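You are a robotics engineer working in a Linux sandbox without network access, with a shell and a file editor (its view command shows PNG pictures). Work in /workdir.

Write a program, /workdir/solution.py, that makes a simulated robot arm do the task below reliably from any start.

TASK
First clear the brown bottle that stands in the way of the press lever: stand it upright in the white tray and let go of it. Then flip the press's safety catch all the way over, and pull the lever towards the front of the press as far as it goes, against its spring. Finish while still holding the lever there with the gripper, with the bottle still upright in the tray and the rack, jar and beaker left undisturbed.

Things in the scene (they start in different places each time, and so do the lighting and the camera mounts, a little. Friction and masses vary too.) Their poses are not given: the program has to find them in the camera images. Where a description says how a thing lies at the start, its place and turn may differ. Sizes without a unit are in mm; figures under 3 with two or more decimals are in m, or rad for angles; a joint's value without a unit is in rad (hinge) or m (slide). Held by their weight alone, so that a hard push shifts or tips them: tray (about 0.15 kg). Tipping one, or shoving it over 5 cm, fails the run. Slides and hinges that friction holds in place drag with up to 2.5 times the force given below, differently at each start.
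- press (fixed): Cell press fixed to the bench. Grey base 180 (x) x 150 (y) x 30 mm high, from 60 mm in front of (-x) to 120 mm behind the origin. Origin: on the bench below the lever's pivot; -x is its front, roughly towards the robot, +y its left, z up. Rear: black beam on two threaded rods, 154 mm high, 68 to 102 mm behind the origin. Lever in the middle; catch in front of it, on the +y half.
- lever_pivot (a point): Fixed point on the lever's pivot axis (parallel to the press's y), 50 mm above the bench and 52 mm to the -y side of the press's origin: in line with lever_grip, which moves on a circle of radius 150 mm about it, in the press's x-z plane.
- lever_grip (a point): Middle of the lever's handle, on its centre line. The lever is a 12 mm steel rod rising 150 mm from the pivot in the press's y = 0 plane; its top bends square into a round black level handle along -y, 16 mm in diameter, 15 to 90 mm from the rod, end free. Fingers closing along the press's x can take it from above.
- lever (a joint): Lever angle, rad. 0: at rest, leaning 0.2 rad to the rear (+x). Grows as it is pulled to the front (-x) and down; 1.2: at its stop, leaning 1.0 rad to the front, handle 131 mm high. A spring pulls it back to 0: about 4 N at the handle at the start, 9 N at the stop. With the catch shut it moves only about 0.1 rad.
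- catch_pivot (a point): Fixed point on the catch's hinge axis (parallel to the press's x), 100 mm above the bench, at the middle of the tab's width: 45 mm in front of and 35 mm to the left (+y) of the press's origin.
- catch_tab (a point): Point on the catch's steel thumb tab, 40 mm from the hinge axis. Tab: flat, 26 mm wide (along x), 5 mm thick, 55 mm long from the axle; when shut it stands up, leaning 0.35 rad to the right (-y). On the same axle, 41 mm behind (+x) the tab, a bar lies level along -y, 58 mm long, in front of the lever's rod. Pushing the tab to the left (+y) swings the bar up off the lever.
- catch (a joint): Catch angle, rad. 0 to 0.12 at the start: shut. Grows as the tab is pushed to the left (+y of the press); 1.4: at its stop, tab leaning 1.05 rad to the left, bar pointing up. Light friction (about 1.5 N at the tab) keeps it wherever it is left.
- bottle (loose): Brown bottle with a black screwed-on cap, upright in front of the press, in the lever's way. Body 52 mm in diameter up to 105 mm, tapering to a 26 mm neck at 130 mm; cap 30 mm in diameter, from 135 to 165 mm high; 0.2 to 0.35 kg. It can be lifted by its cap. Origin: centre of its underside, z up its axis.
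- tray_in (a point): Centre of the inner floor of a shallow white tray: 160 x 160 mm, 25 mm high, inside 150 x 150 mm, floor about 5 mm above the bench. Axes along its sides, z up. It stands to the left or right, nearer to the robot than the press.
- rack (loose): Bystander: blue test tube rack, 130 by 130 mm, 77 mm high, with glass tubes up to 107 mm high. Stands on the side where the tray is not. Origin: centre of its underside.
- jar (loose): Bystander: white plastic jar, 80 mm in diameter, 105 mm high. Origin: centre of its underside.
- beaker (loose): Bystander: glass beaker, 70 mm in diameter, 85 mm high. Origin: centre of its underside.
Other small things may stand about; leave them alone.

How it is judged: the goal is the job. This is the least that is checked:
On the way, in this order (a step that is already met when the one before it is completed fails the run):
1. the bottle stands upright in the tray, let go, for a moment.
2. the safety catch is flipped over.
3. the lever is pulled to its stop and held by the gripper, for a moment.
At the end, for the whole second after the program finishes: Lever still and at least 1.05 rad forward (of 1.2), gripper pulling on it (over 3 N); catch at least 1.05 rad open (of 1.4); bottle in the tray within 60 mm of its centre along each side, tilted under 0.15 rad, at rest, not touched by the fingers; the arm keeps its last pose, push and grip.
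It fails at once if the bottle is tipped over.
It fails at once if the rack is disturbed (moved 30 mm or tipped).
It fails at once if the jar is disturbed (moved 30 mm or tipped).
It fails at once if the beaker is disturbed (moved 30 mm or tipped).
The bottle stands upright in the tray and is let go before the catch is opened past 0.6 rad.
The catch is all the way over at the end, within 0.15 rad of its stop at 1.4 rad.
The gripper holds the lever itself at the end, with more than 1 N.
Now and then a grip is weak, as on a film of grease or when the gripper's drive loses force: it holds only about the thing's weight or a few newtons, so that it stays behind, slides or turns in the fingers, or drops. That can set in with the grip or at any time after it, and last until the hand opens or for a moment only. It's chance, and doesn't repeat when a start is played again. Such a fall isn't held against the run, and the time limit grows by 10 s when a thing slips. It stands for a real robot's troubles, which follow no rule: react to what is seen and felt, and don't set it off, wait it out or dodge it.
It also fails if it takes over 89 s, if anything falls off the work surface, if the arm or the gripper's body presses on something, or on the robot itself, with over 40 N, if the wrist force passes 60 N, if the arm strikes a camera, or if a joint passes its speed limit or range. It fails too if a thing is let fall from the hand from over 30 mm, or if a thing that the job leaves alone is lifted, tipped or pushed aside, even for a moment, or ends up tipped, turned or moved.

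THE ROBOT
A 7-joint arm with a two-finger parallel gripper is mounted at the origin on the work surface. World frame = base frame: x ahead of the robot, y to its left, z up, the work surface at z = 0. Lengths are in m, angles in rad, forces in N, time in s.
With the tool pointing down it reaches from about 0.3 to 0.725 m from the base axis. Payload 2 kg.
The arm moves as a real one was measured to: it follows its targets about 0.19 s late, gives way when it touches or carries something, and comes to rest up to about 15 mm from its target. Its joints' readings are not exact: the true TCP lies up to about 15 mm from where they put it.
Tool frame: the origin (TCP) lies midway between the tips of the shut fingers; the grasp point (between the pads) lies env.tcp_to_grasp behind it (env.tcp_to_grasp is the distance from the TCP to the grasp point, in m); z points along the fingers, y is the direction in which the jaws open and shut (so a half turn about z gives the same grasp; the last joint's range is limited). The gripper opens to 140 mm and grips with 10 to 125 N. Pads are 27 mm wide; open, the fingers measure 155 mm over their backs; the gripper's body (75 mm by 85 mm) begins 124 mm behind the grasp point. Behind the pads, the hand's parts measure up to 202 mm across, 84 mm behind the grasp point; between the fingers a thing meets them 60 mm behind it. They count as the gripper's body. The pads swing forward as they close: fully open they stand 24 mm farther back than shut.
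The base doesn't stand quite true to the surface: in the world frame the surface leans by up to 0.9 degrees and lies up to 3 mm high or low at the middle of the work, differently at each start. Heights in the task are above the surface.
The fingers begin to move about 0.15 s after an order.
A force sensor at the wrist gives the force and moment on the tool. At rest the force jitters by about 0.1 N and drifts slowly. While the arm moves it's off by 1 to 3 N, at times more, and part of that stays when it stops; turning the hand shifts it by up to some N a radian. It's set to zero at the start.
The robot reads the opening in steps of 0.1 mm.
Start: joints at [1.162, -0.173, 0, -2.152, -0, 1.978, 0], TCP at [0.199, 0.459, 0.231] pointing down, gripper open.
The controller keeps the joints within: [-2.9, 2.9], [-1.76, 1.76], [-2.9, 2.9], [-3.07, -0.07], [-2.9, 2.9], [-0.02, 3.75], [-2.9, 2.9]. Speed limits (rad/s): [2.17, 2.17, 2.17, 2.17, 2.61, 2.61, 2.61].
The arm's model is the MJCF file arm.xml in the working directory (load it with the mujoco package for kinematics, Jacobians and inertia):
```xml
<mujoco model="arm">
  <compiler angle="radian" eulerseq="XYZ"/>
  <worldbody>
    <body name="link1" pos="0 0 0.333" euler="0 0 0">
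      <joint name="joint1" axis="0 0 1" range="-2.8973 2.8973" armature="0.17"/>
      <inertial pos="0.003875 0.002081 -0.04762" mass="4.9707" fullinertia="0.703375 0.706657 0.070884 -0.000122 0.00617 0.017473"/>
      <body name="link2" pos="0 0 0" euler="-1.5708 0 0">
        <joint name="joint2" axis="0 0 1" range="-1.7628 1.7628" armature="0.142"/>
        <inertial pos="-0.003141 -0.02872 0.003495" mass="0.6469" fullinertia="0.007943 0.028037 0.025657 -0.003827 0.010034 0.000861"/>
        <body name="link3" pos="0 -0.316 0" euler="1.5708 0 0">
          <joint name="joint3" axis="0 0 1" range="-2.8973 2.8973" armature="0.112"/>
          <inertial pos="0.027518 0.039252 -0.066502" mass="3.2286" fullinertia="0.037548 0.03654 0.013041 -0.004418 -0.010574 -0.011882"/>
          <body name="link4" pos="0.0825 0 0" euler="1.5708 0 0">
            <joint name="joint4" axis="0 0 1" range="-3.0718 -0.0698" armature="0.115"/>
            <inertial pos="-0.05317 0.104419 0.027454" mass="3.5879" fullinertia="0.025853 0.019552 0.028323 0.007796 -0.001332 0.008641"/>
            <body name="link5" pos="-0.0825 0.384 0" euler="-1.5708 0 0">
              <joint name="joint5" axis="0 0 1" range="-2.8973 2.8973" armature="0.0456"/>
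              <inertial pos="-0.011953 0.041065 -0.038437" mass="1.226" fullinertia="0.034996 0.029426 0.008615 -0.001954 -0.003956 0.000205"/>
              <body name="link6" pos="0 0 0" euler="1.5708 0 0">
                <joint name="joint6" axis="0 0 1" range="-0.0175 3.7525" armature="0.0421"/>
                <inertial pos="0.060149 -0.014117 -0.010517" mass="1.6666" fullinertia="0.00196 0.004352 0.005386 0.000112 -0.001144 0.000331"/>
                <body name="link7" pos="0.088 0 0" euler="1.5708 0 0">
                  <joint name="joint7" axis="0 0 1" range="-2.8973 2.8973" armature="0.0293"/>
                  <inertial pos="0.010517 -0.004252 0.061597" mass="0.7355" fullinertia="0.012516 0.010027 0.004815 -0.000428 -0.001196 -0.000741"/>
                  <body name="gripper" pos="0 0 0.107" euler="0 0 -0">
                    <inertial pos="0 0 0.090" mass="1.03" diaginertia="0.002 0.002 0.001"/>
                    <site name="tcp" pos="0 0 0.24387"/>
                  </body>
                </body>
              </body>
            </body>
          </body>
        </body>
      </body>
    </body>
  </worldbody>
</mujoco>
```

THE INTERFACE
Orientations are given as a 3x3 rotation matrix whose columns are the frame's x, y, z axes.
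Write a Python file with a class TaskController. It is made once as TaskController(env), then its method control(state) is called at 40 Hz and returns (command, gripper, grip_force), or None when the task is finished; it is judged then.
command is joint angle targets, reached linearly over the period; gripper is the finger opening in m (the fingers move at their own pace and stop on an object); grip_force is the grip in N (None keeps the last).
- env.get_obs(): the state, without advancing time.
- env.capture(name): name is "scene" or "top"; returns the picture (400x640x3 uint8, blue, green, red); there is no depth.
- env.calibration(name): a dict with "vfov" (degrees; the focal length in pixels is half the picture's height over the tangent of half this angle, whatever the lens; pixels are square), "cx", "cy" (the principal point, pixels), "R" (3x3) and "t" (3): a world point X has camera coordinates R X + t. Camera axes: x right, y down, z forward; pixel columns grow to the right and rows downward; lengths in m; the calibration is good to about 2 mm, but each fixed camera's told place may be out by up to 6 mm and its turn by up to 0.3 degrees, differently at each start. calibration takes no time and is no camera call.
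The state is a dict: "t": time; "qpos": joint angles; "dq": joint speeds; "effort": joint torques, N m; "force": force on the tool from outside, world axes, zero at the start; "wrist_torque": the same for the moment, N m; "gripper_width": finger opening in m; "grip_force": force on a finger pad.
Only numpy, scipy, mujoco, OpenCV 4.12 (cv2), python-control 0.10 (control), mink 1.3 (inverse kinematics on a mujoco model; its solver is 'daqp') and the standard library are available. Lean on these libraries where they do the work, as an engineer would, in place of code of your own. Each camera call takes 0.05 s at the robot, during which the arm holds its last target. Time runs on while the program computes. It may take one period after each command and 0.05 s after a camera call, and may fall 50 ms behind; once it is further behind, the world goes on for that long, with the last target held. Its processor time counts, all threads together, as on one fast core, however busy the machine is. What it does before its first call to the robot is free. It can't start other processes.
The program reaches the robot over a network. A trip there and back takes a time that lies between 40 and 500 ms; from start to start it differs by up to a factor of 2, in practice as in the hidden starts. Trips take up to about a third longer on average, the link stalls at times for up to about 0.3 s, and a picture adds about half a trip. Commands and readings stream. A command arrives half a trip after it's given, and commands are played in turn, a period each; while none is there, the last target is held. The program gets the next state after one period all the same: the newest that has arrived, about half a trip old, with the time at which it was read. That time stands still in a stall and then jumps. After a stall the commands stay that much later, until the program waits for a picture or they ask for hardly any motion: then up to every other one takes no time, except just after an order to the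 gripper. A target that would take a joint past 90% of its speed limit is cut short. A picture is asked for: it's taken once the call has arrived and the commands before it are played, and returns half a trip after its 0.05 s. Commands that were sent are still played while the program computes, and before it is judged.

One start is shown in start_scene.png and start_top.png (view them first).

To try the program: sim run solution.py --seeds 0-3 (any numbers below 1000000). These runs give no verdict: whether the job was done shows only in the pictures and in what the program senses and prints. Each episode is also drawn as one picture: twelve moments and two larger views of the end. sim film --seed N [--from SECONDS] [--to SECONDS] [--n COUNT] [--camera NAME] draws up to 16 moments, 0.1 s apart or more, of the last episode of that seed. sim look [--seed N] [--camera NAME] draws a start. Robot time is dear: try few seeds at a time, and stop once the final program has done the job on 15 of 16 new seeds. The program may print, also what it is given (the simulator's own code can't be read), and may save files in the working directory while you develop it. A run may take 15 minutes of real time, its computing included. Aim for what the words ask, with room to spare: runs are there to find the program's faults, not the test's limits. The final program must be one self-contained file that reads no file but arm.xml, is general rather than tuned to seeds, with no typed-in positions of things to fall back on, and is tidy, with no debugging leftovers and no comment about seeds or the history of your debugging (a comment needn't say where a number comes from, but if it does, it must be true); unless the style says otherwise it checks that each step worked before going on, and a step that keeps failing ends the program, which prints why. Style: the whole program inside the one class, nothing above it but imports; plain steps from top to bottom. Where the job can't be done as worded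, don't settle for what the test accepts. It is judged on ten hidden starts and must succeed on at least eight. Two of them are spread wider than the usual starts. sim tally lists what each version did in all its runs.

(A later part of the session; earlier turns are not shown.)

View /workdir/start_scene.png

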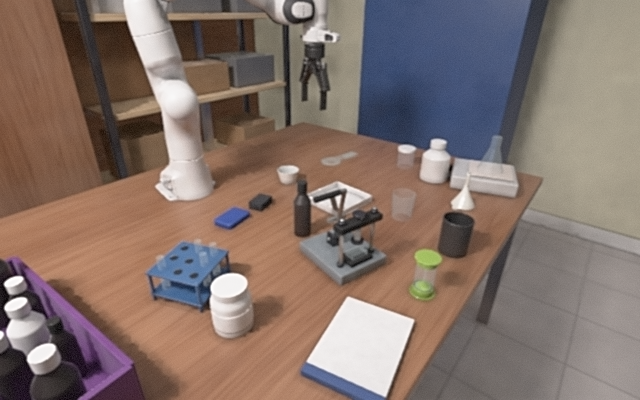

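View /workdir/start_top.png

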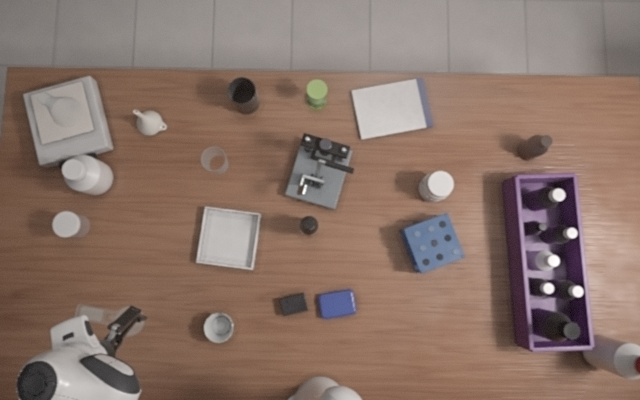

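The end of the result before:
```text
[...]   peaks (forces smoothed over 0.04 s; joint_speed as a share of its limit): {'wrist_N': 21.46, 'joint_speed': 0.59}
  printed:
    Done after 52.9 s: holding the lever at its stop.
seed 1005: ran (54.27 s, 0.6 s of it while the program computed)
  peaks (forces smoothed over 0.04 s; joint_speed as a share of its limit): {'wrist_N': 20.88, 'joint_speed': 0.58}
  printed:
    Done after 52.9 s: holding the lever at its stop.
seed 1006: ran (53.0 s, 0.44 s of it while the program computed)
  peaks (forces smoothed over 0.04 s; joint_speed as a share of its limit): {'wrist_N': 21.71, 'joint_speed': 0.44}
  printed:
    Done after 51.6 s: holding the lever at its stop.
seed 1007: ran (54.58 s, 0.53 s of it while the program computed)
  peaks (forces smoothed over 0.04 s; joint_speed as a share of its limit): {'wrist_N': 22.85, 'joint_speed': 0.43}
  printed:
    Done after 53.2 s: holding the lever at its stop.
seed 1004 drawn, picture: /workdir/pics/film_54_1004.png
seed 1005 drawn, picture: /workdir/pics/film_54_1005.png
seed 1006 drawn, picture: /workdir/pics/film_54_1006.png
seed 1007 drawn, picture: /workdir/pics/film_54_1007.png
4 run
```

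```bash
cd /workdir; sim run solution.py --seeds 1008-1011; sim run solution.py --seeds 1012-1015; sim film --seed 1001 --from 23.6 --to 28.1 --n 16; python - <<'E'
import cv2,glob,os
for n,rng in enumerate((range(1000,1008),range(1008,1016))):
    T=[]
    for s in rng:
        im=cv2.imread(glob.glob(f'pics/film_*_{s}.png')[0]); first=cv2.resize(im[50:225,20:270],(400,280))
        t=cv2.hconcat([first,im[675+100:675+380,120:500],cv2.resize(im[675+100:675+450,640:1140],(400,280))]); cv2.putText(t,str(s),(5,20),0,.7,(0,255,255),2); T.append(t)
    cv2.imwrite(f'dev/end{n}.png',cv2.vconcat([cv2.hconcat(T[i:i+2]) for i in range(0,8,2)]))
os.system('cp '+max(glob.glob('pics/part*'),key=os.path.getmtime)+' dev/z.png')
E
```

View /workdir/dev/end0.png

View /workdir/dev/end1.png

View /workdir/dev/z.png

```text
seed 1008: ran (48.08 s, 0.33 s of it while the program computed)
  peaks (forces smoothed over 0.04 s; joint_speed as a share of its limit): {'wrist_N': 21.41, 'joint_speed': 0.43}
  printed:
    Done after 46.7 s: holding the lever at its stop.
seed 1009: ran (53.2 s, 0.58 s of it while the program computed)
  peaks (forces smoothed over 0.04 s; joint_speed as a share of its limit): {'wrist_N': 21.34, 'joint_speed': 0.56}
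  printed:
    Done after 51.8 s: holding the lever at its stop.
seed 1010: ran (73.93 s, 0.4 s of it while the program computed)
  peaks (forces smoothed over 0.04 s; joint_speed as a share of its limit): {'wrist_N': 21.68, 'joint_speed': 0.51}
  printed:
    No firm grip at 20.3 s.
    No firm grip at 21.4 s.
    No firm hold of the bottle at 21.8 s.
    Done after 72.6 s: holding the lever at its stop.
seed 1011: ran (52.42 s, 0.68 s of it while the program computed)
  peaks (forces smoothed over 0.04 s; joint_speed as a share of its limit): {'wrist_N': 21.46, 'joint_speed': 0.43}
  printed:
    Done after 51.0 s: holding the lever at its stop.
seed 1008 drawn, picture: /workdir/pics/film_58_1008.png
seed 1009 drawn, picture: /workdir/pics/film_58_1009.png
seed 1010 drawn, picture: /workdir/pics/film_58_1010.png
seed 1011 drawn, picture: /workdir/pics/film_58_1011.png
4 run
seed 1012: ran (51.52 s, 0.48 s of it while the program computed)
  peaks (forces smoothed over 0.04 s; joint_speed as a share of its limit): {'wrist_N': 20.85, 'joint_speed': 0.43}
  printed:
    Done after 50.1 s: holding the lever at its stop.
seed 1013: ran (53.25 s, 0.42 s of it while the program computed)
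  peaks (forces smoothed over 0.04 s; joint_speed as a share of its limit): {'wrist_N': 21.6, 'joint_speed': 0.43}
  printed:
    Done after 51.9 s: holding the lever at its stop.
seed 1014: ran (49.03 s, 0.48 s of it while the program computed)
  peaks (forces smoothed over 0.04 s; joint_speed as a share of its limit): {'wrist_N': 21.38, 'joint_speed': 0.46}
  printed:
    Done after 47.6 s: holding the lever at its stop.
seed 1015: ran (52.15 s, 0.42 s of it while the program computed)
  peaks (forces smoothed over 0.04 s; joint_speed as a share of its limit): {'wrist_N': 21.04, 'joint_speed': 0.51}
  printed:
    Done after 50.8 s: holding the lever at its stop.
seed 1012 drawn, picture: /workdir/pics/film_62_1012.png
seed 1013 drawn, picture: /workdir/pics/film_62_1013.png
seed 1014 drawn, picture: /workdir/pics/film_62_1014.png
seed 1015 drawn, picture: /workdir/pics/film_62_1015.png
4 run
picture: /workdir/pics/part_4_1001.png
```

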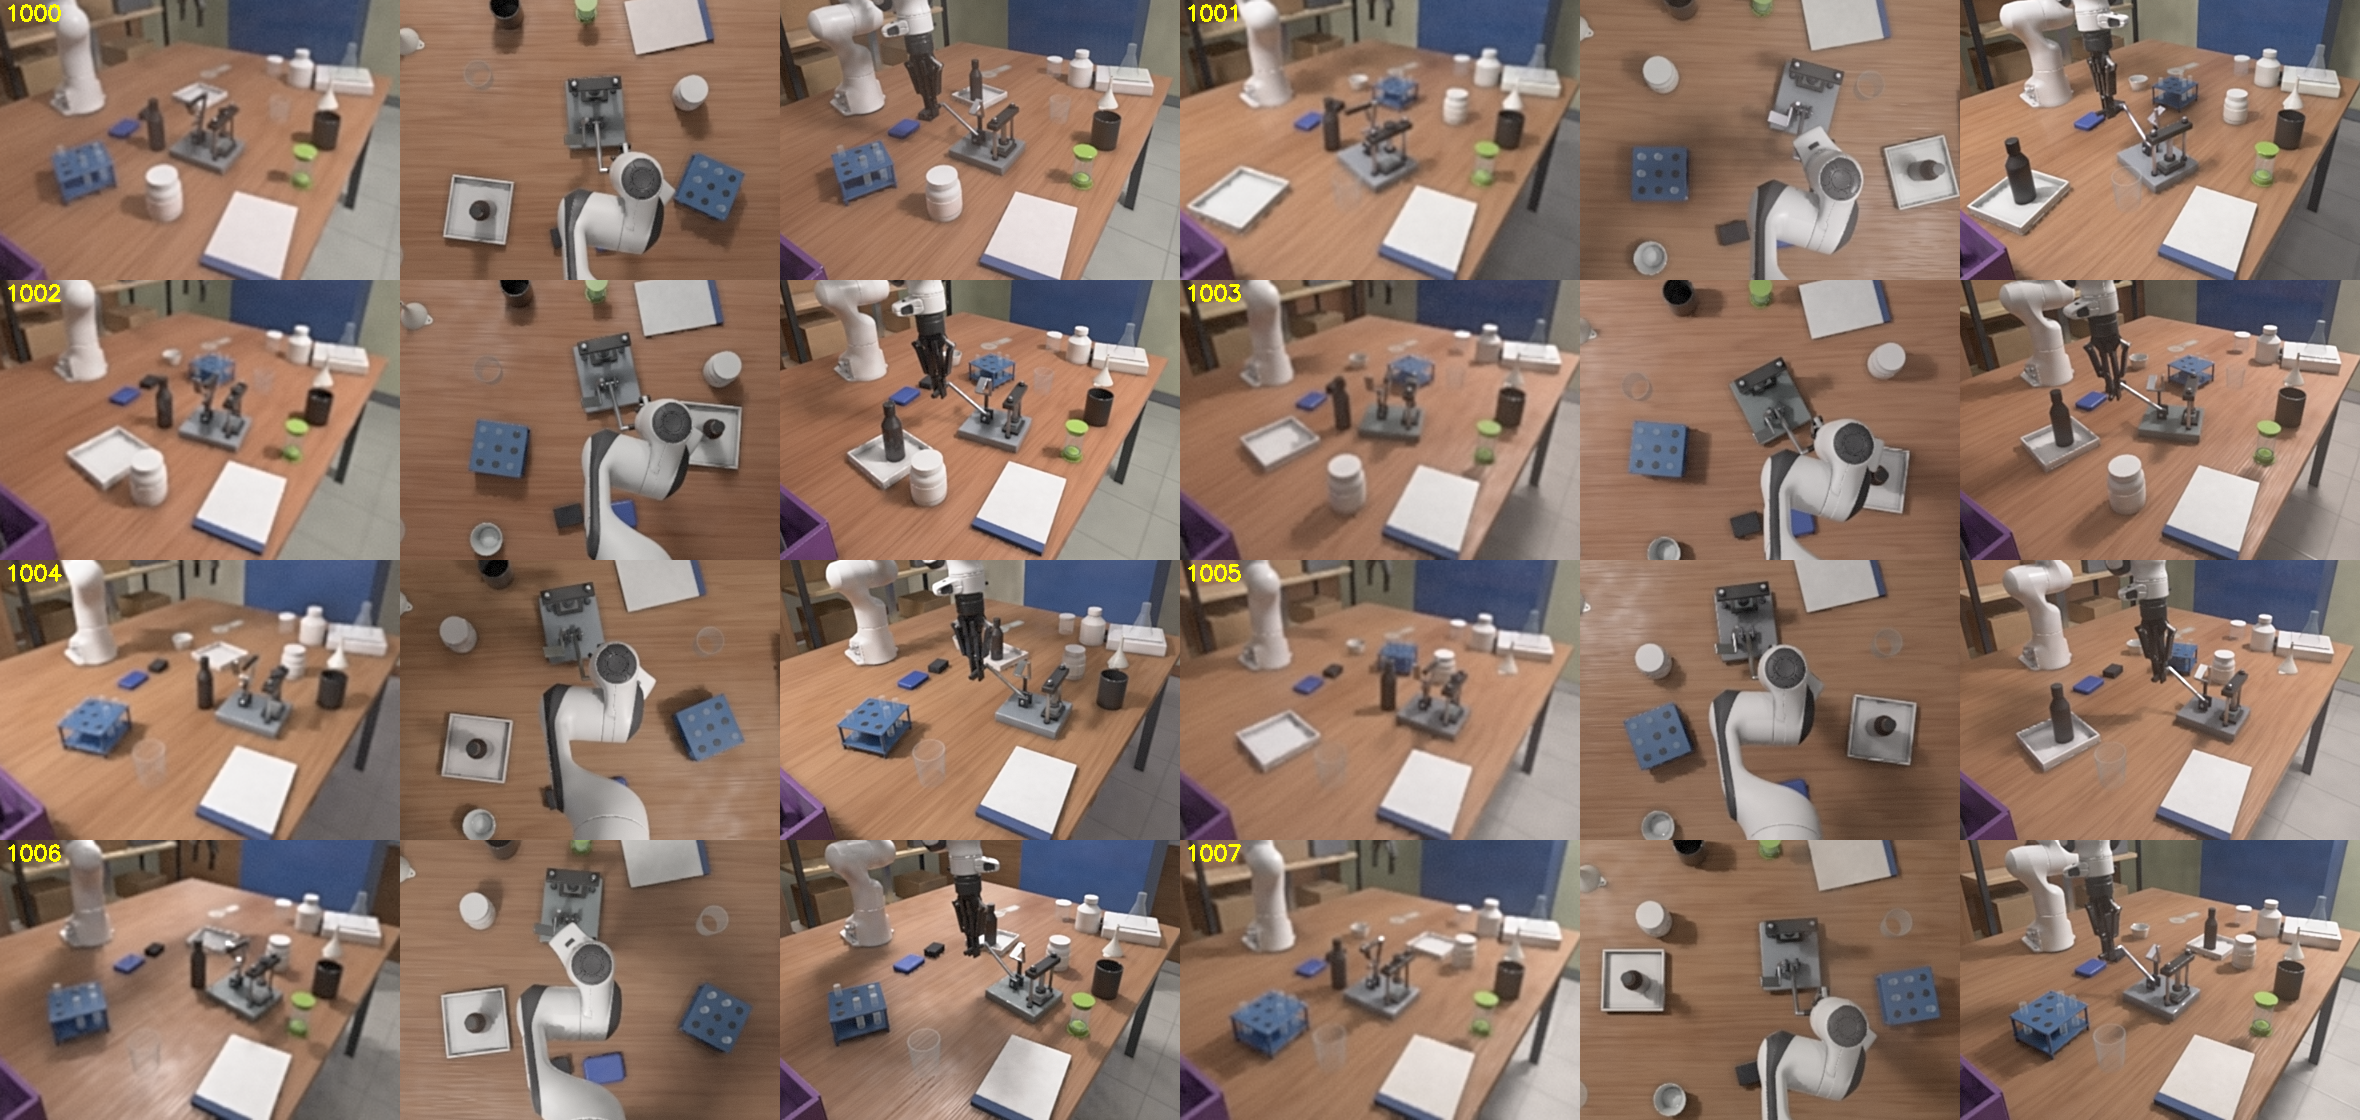

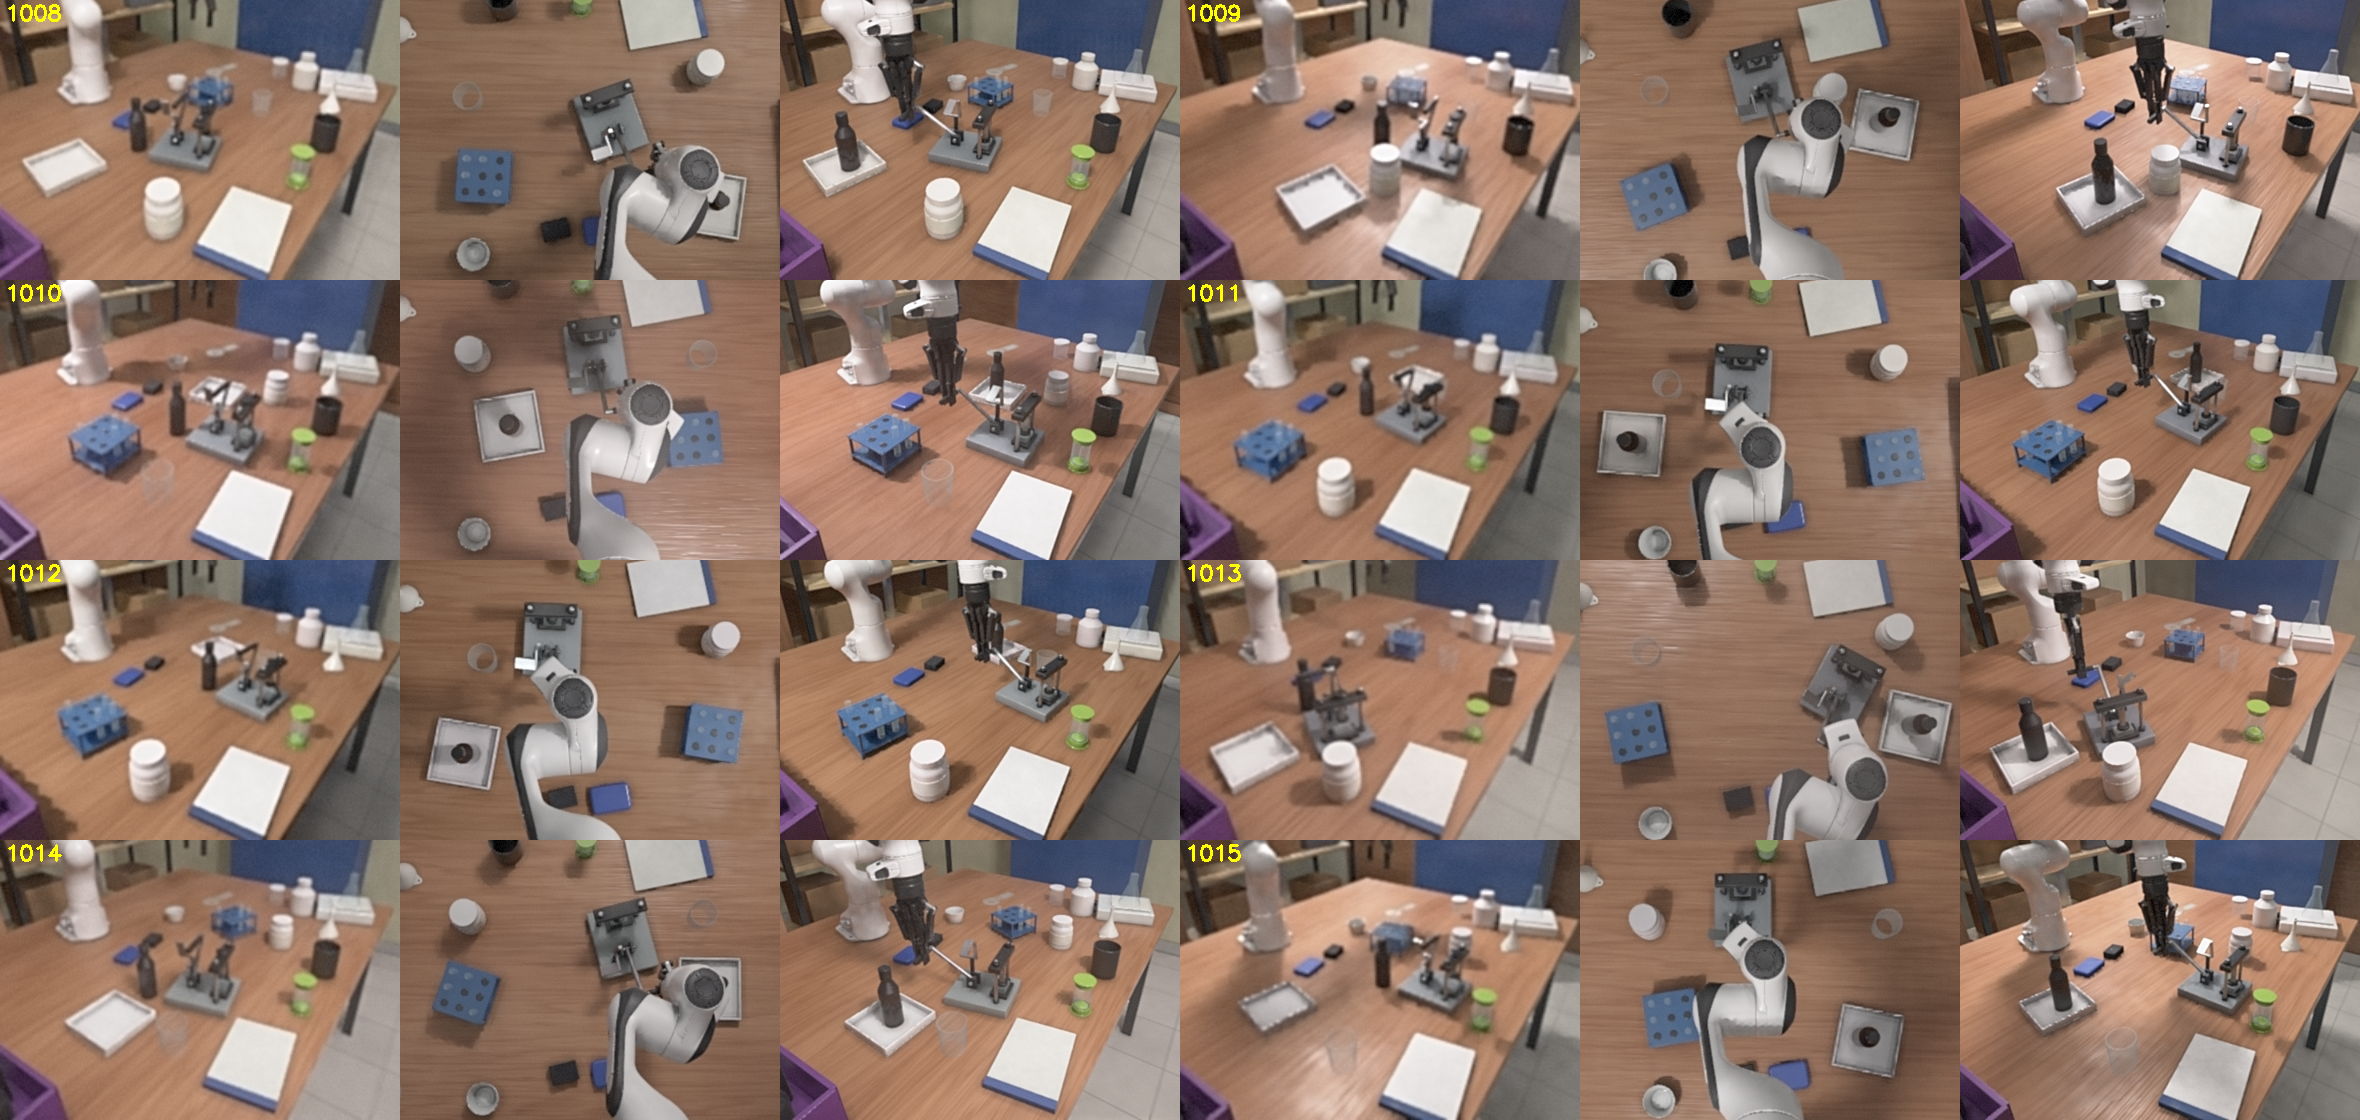

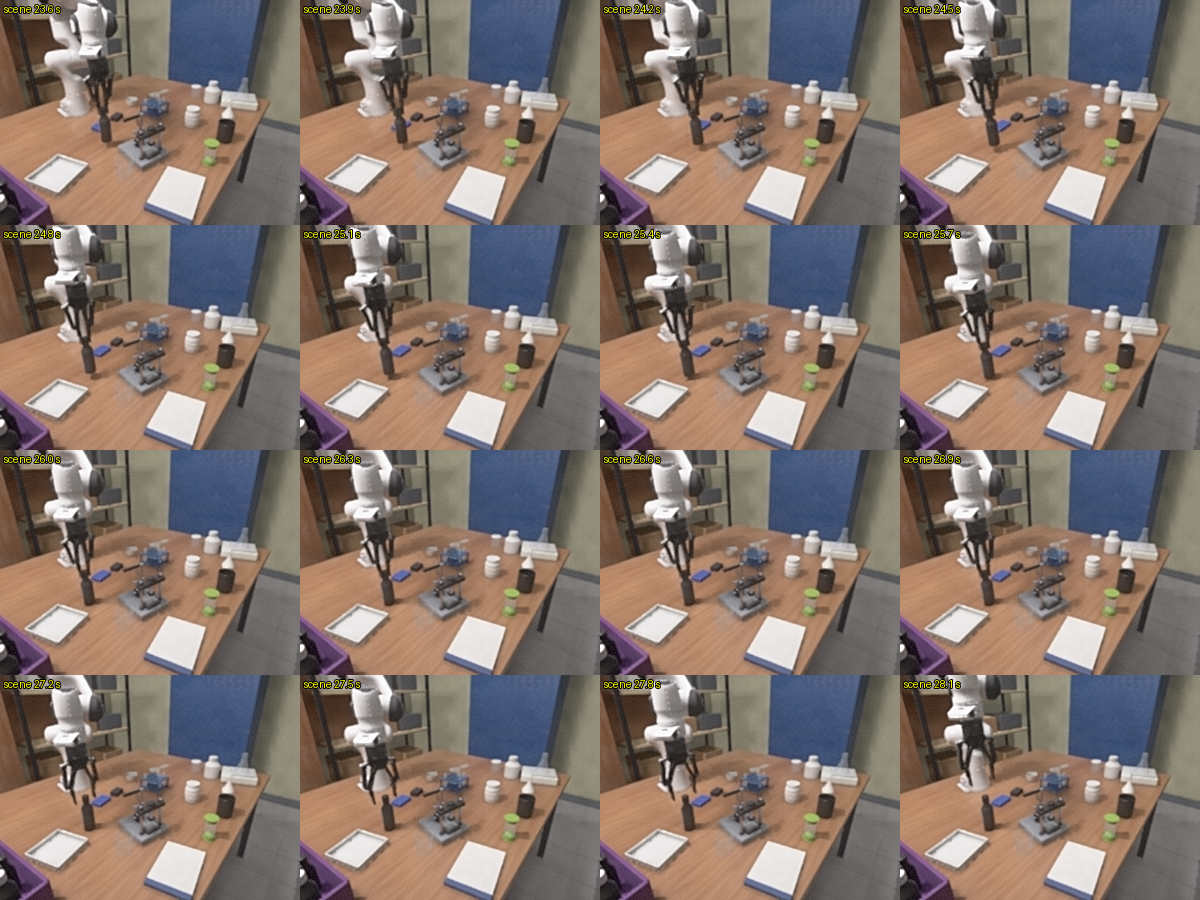

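```bash
cd /workdir; a=$(sim film --seed 1010 --from 19 --to 52 --n 16 | awk '{print $2}'); cp $a dev/z.png; a=$(sim film --seed 1010 --from 19.4 --to 22.4 --n 16 | awk '{print $2}'); python - <<E
import cv2
im=cv2.imread('$a')
T=[cv2.resize(im[r*225+60:r*225+170,c*300+100:c*300+180],None,fx=3,fy=3,interpolation=cv2.INTER_CUBIC) for r in range(4) for c in range(4)]
cv2.imwrite('dev/z2.png',cv2.vconcat([cv2.hconcat(T[:8]),cv2.hconcat(T[8:])]))
E
sim tally solution.py | tail -30
```

View /workdir/dev/z.png

View /workdir/dev/z2.png

```text
version 1, dev/grab.py: 2 runs, on seeds 0-1; peak wrist force 0 N, highest fall 0 mm, largest shift of a thing to be left alone 0 mm
version 2, dev/grab.py: 18 runs, on seeds 2-19; peak wrist force 0 N, highest fall 0 mm, largest shift of a thing to be left alone 0 mm
version 3, dev/exp1.py: 2 runs, on seeds 0-1; peak wrist force 7 N, highest fall 0 mm, largest shift of a thing to be left alone 0 mm
version 4, dev/exp2.py: 2 runs, on seeds 0,2; peak wrist force 7 N, highest fall 0 mm, largest shift of a thing to be left alone 0 mm
version 5, dev/logged.py: 11 runs, on seeds 0-2,6-8,11,13-15,18; peak wrist force 21 N, highest fall 0 mm, largest shift of a thing to be left alone 0 mm
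version 6, dev/fault.py: 3 runs, on seeds 4,9,16; peak wrist force 19 N, highest fall 35 mm, largest shift of a thing to be left alone 0 mm
version 7, dev/fault.py: 2 runs, on seeds 5,9; peak wrist force 6 N, highest fall 43 mm, largest shift of a thing to be left alone 0 mm
version 8, dev/fault.py: 2 runs, on seeds 5,9; peak wrist force 21 N, highest fall 23 mm, largest shift of a thing to be left alone 0 mm
version 9, dev/logged.py: 4 runs, on seeds 219,267,276,307; peak wrist force 22 N, highest fall 0 mm, largest shift of a thing to be left alone 0 mm
version 10, solution.py as it stands: 16 runs, on seeds 1000-1015; peak wrist force 23 N, highest fall 0 mm, largest shift of a thing to be left alone 0 mm
```

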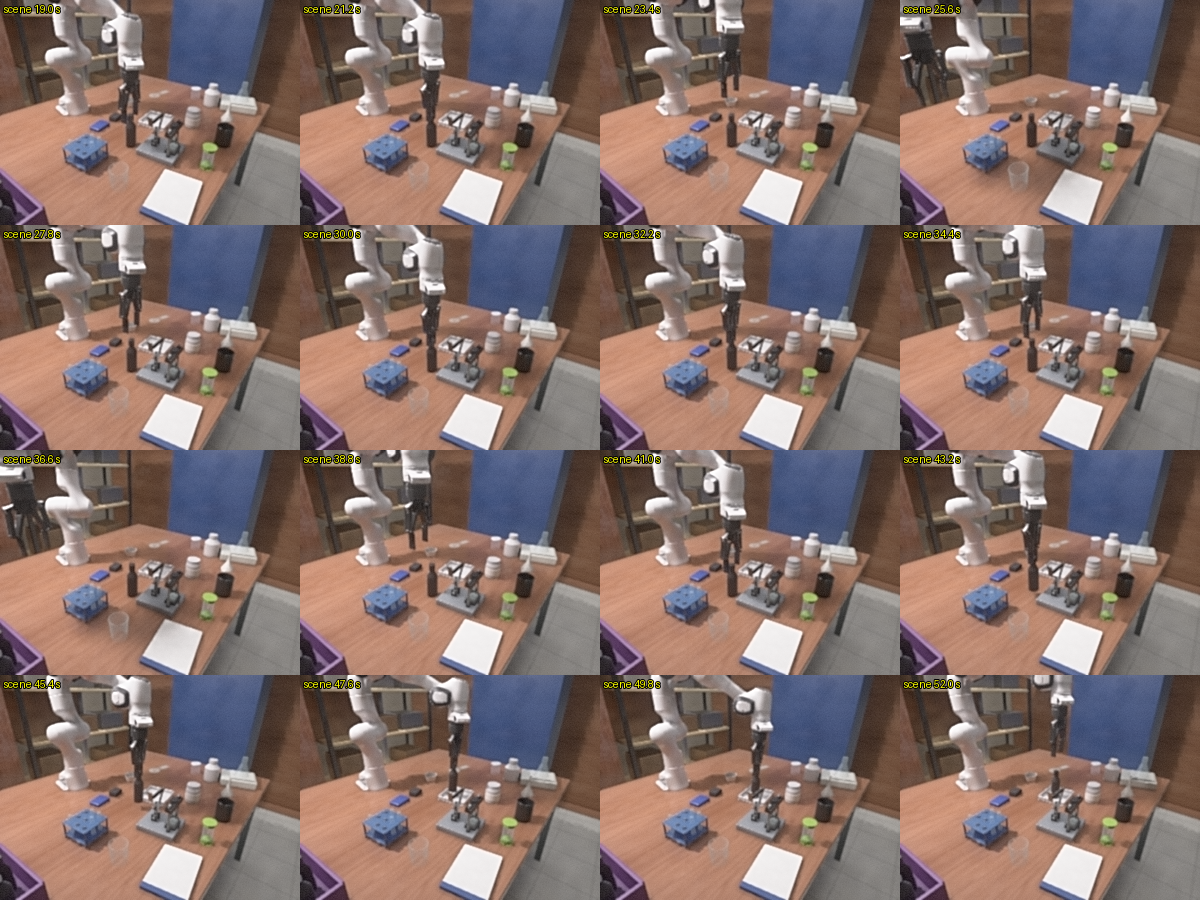

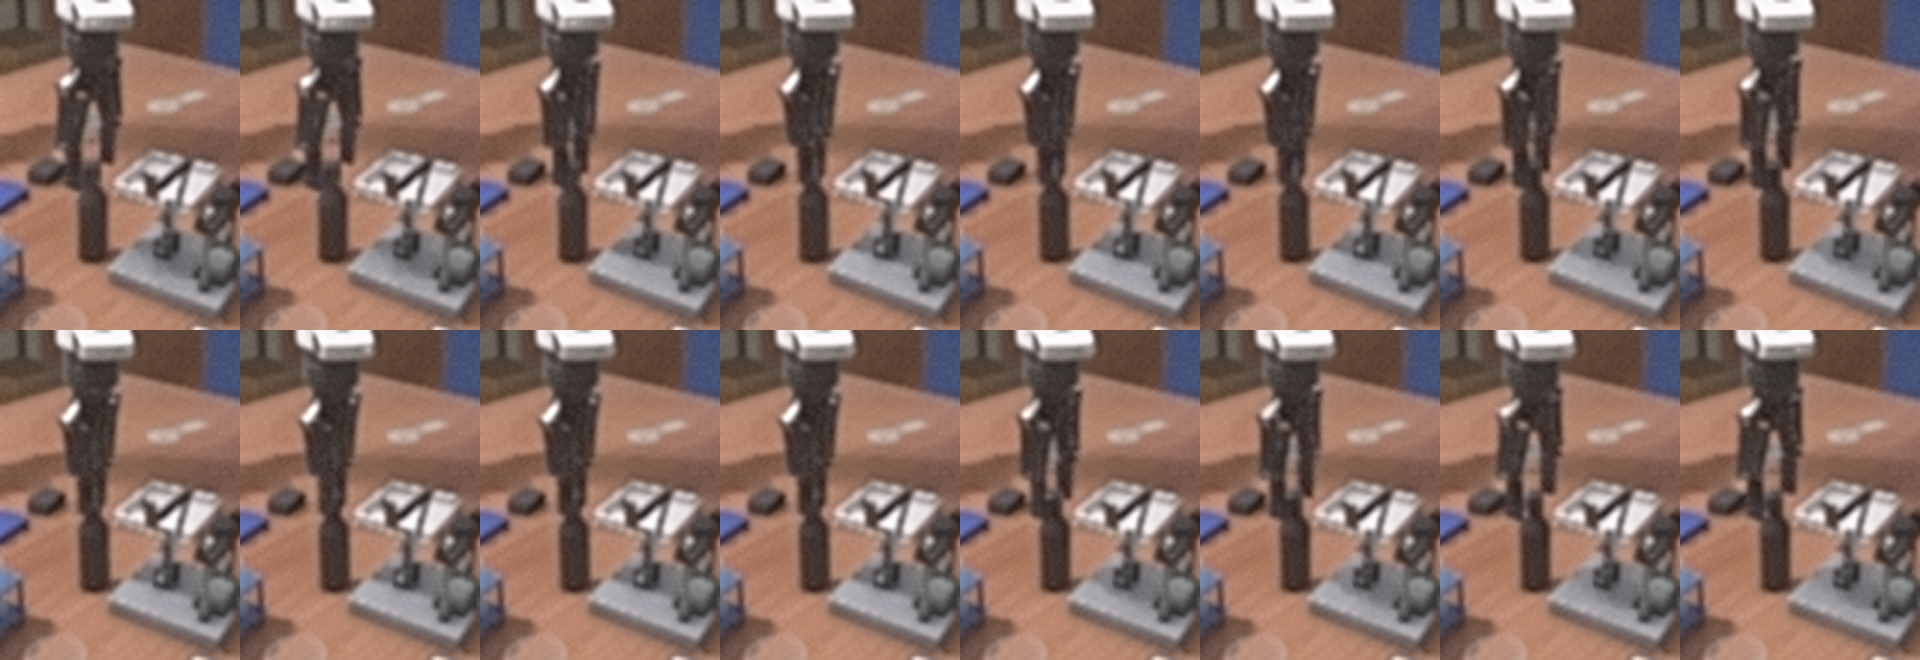

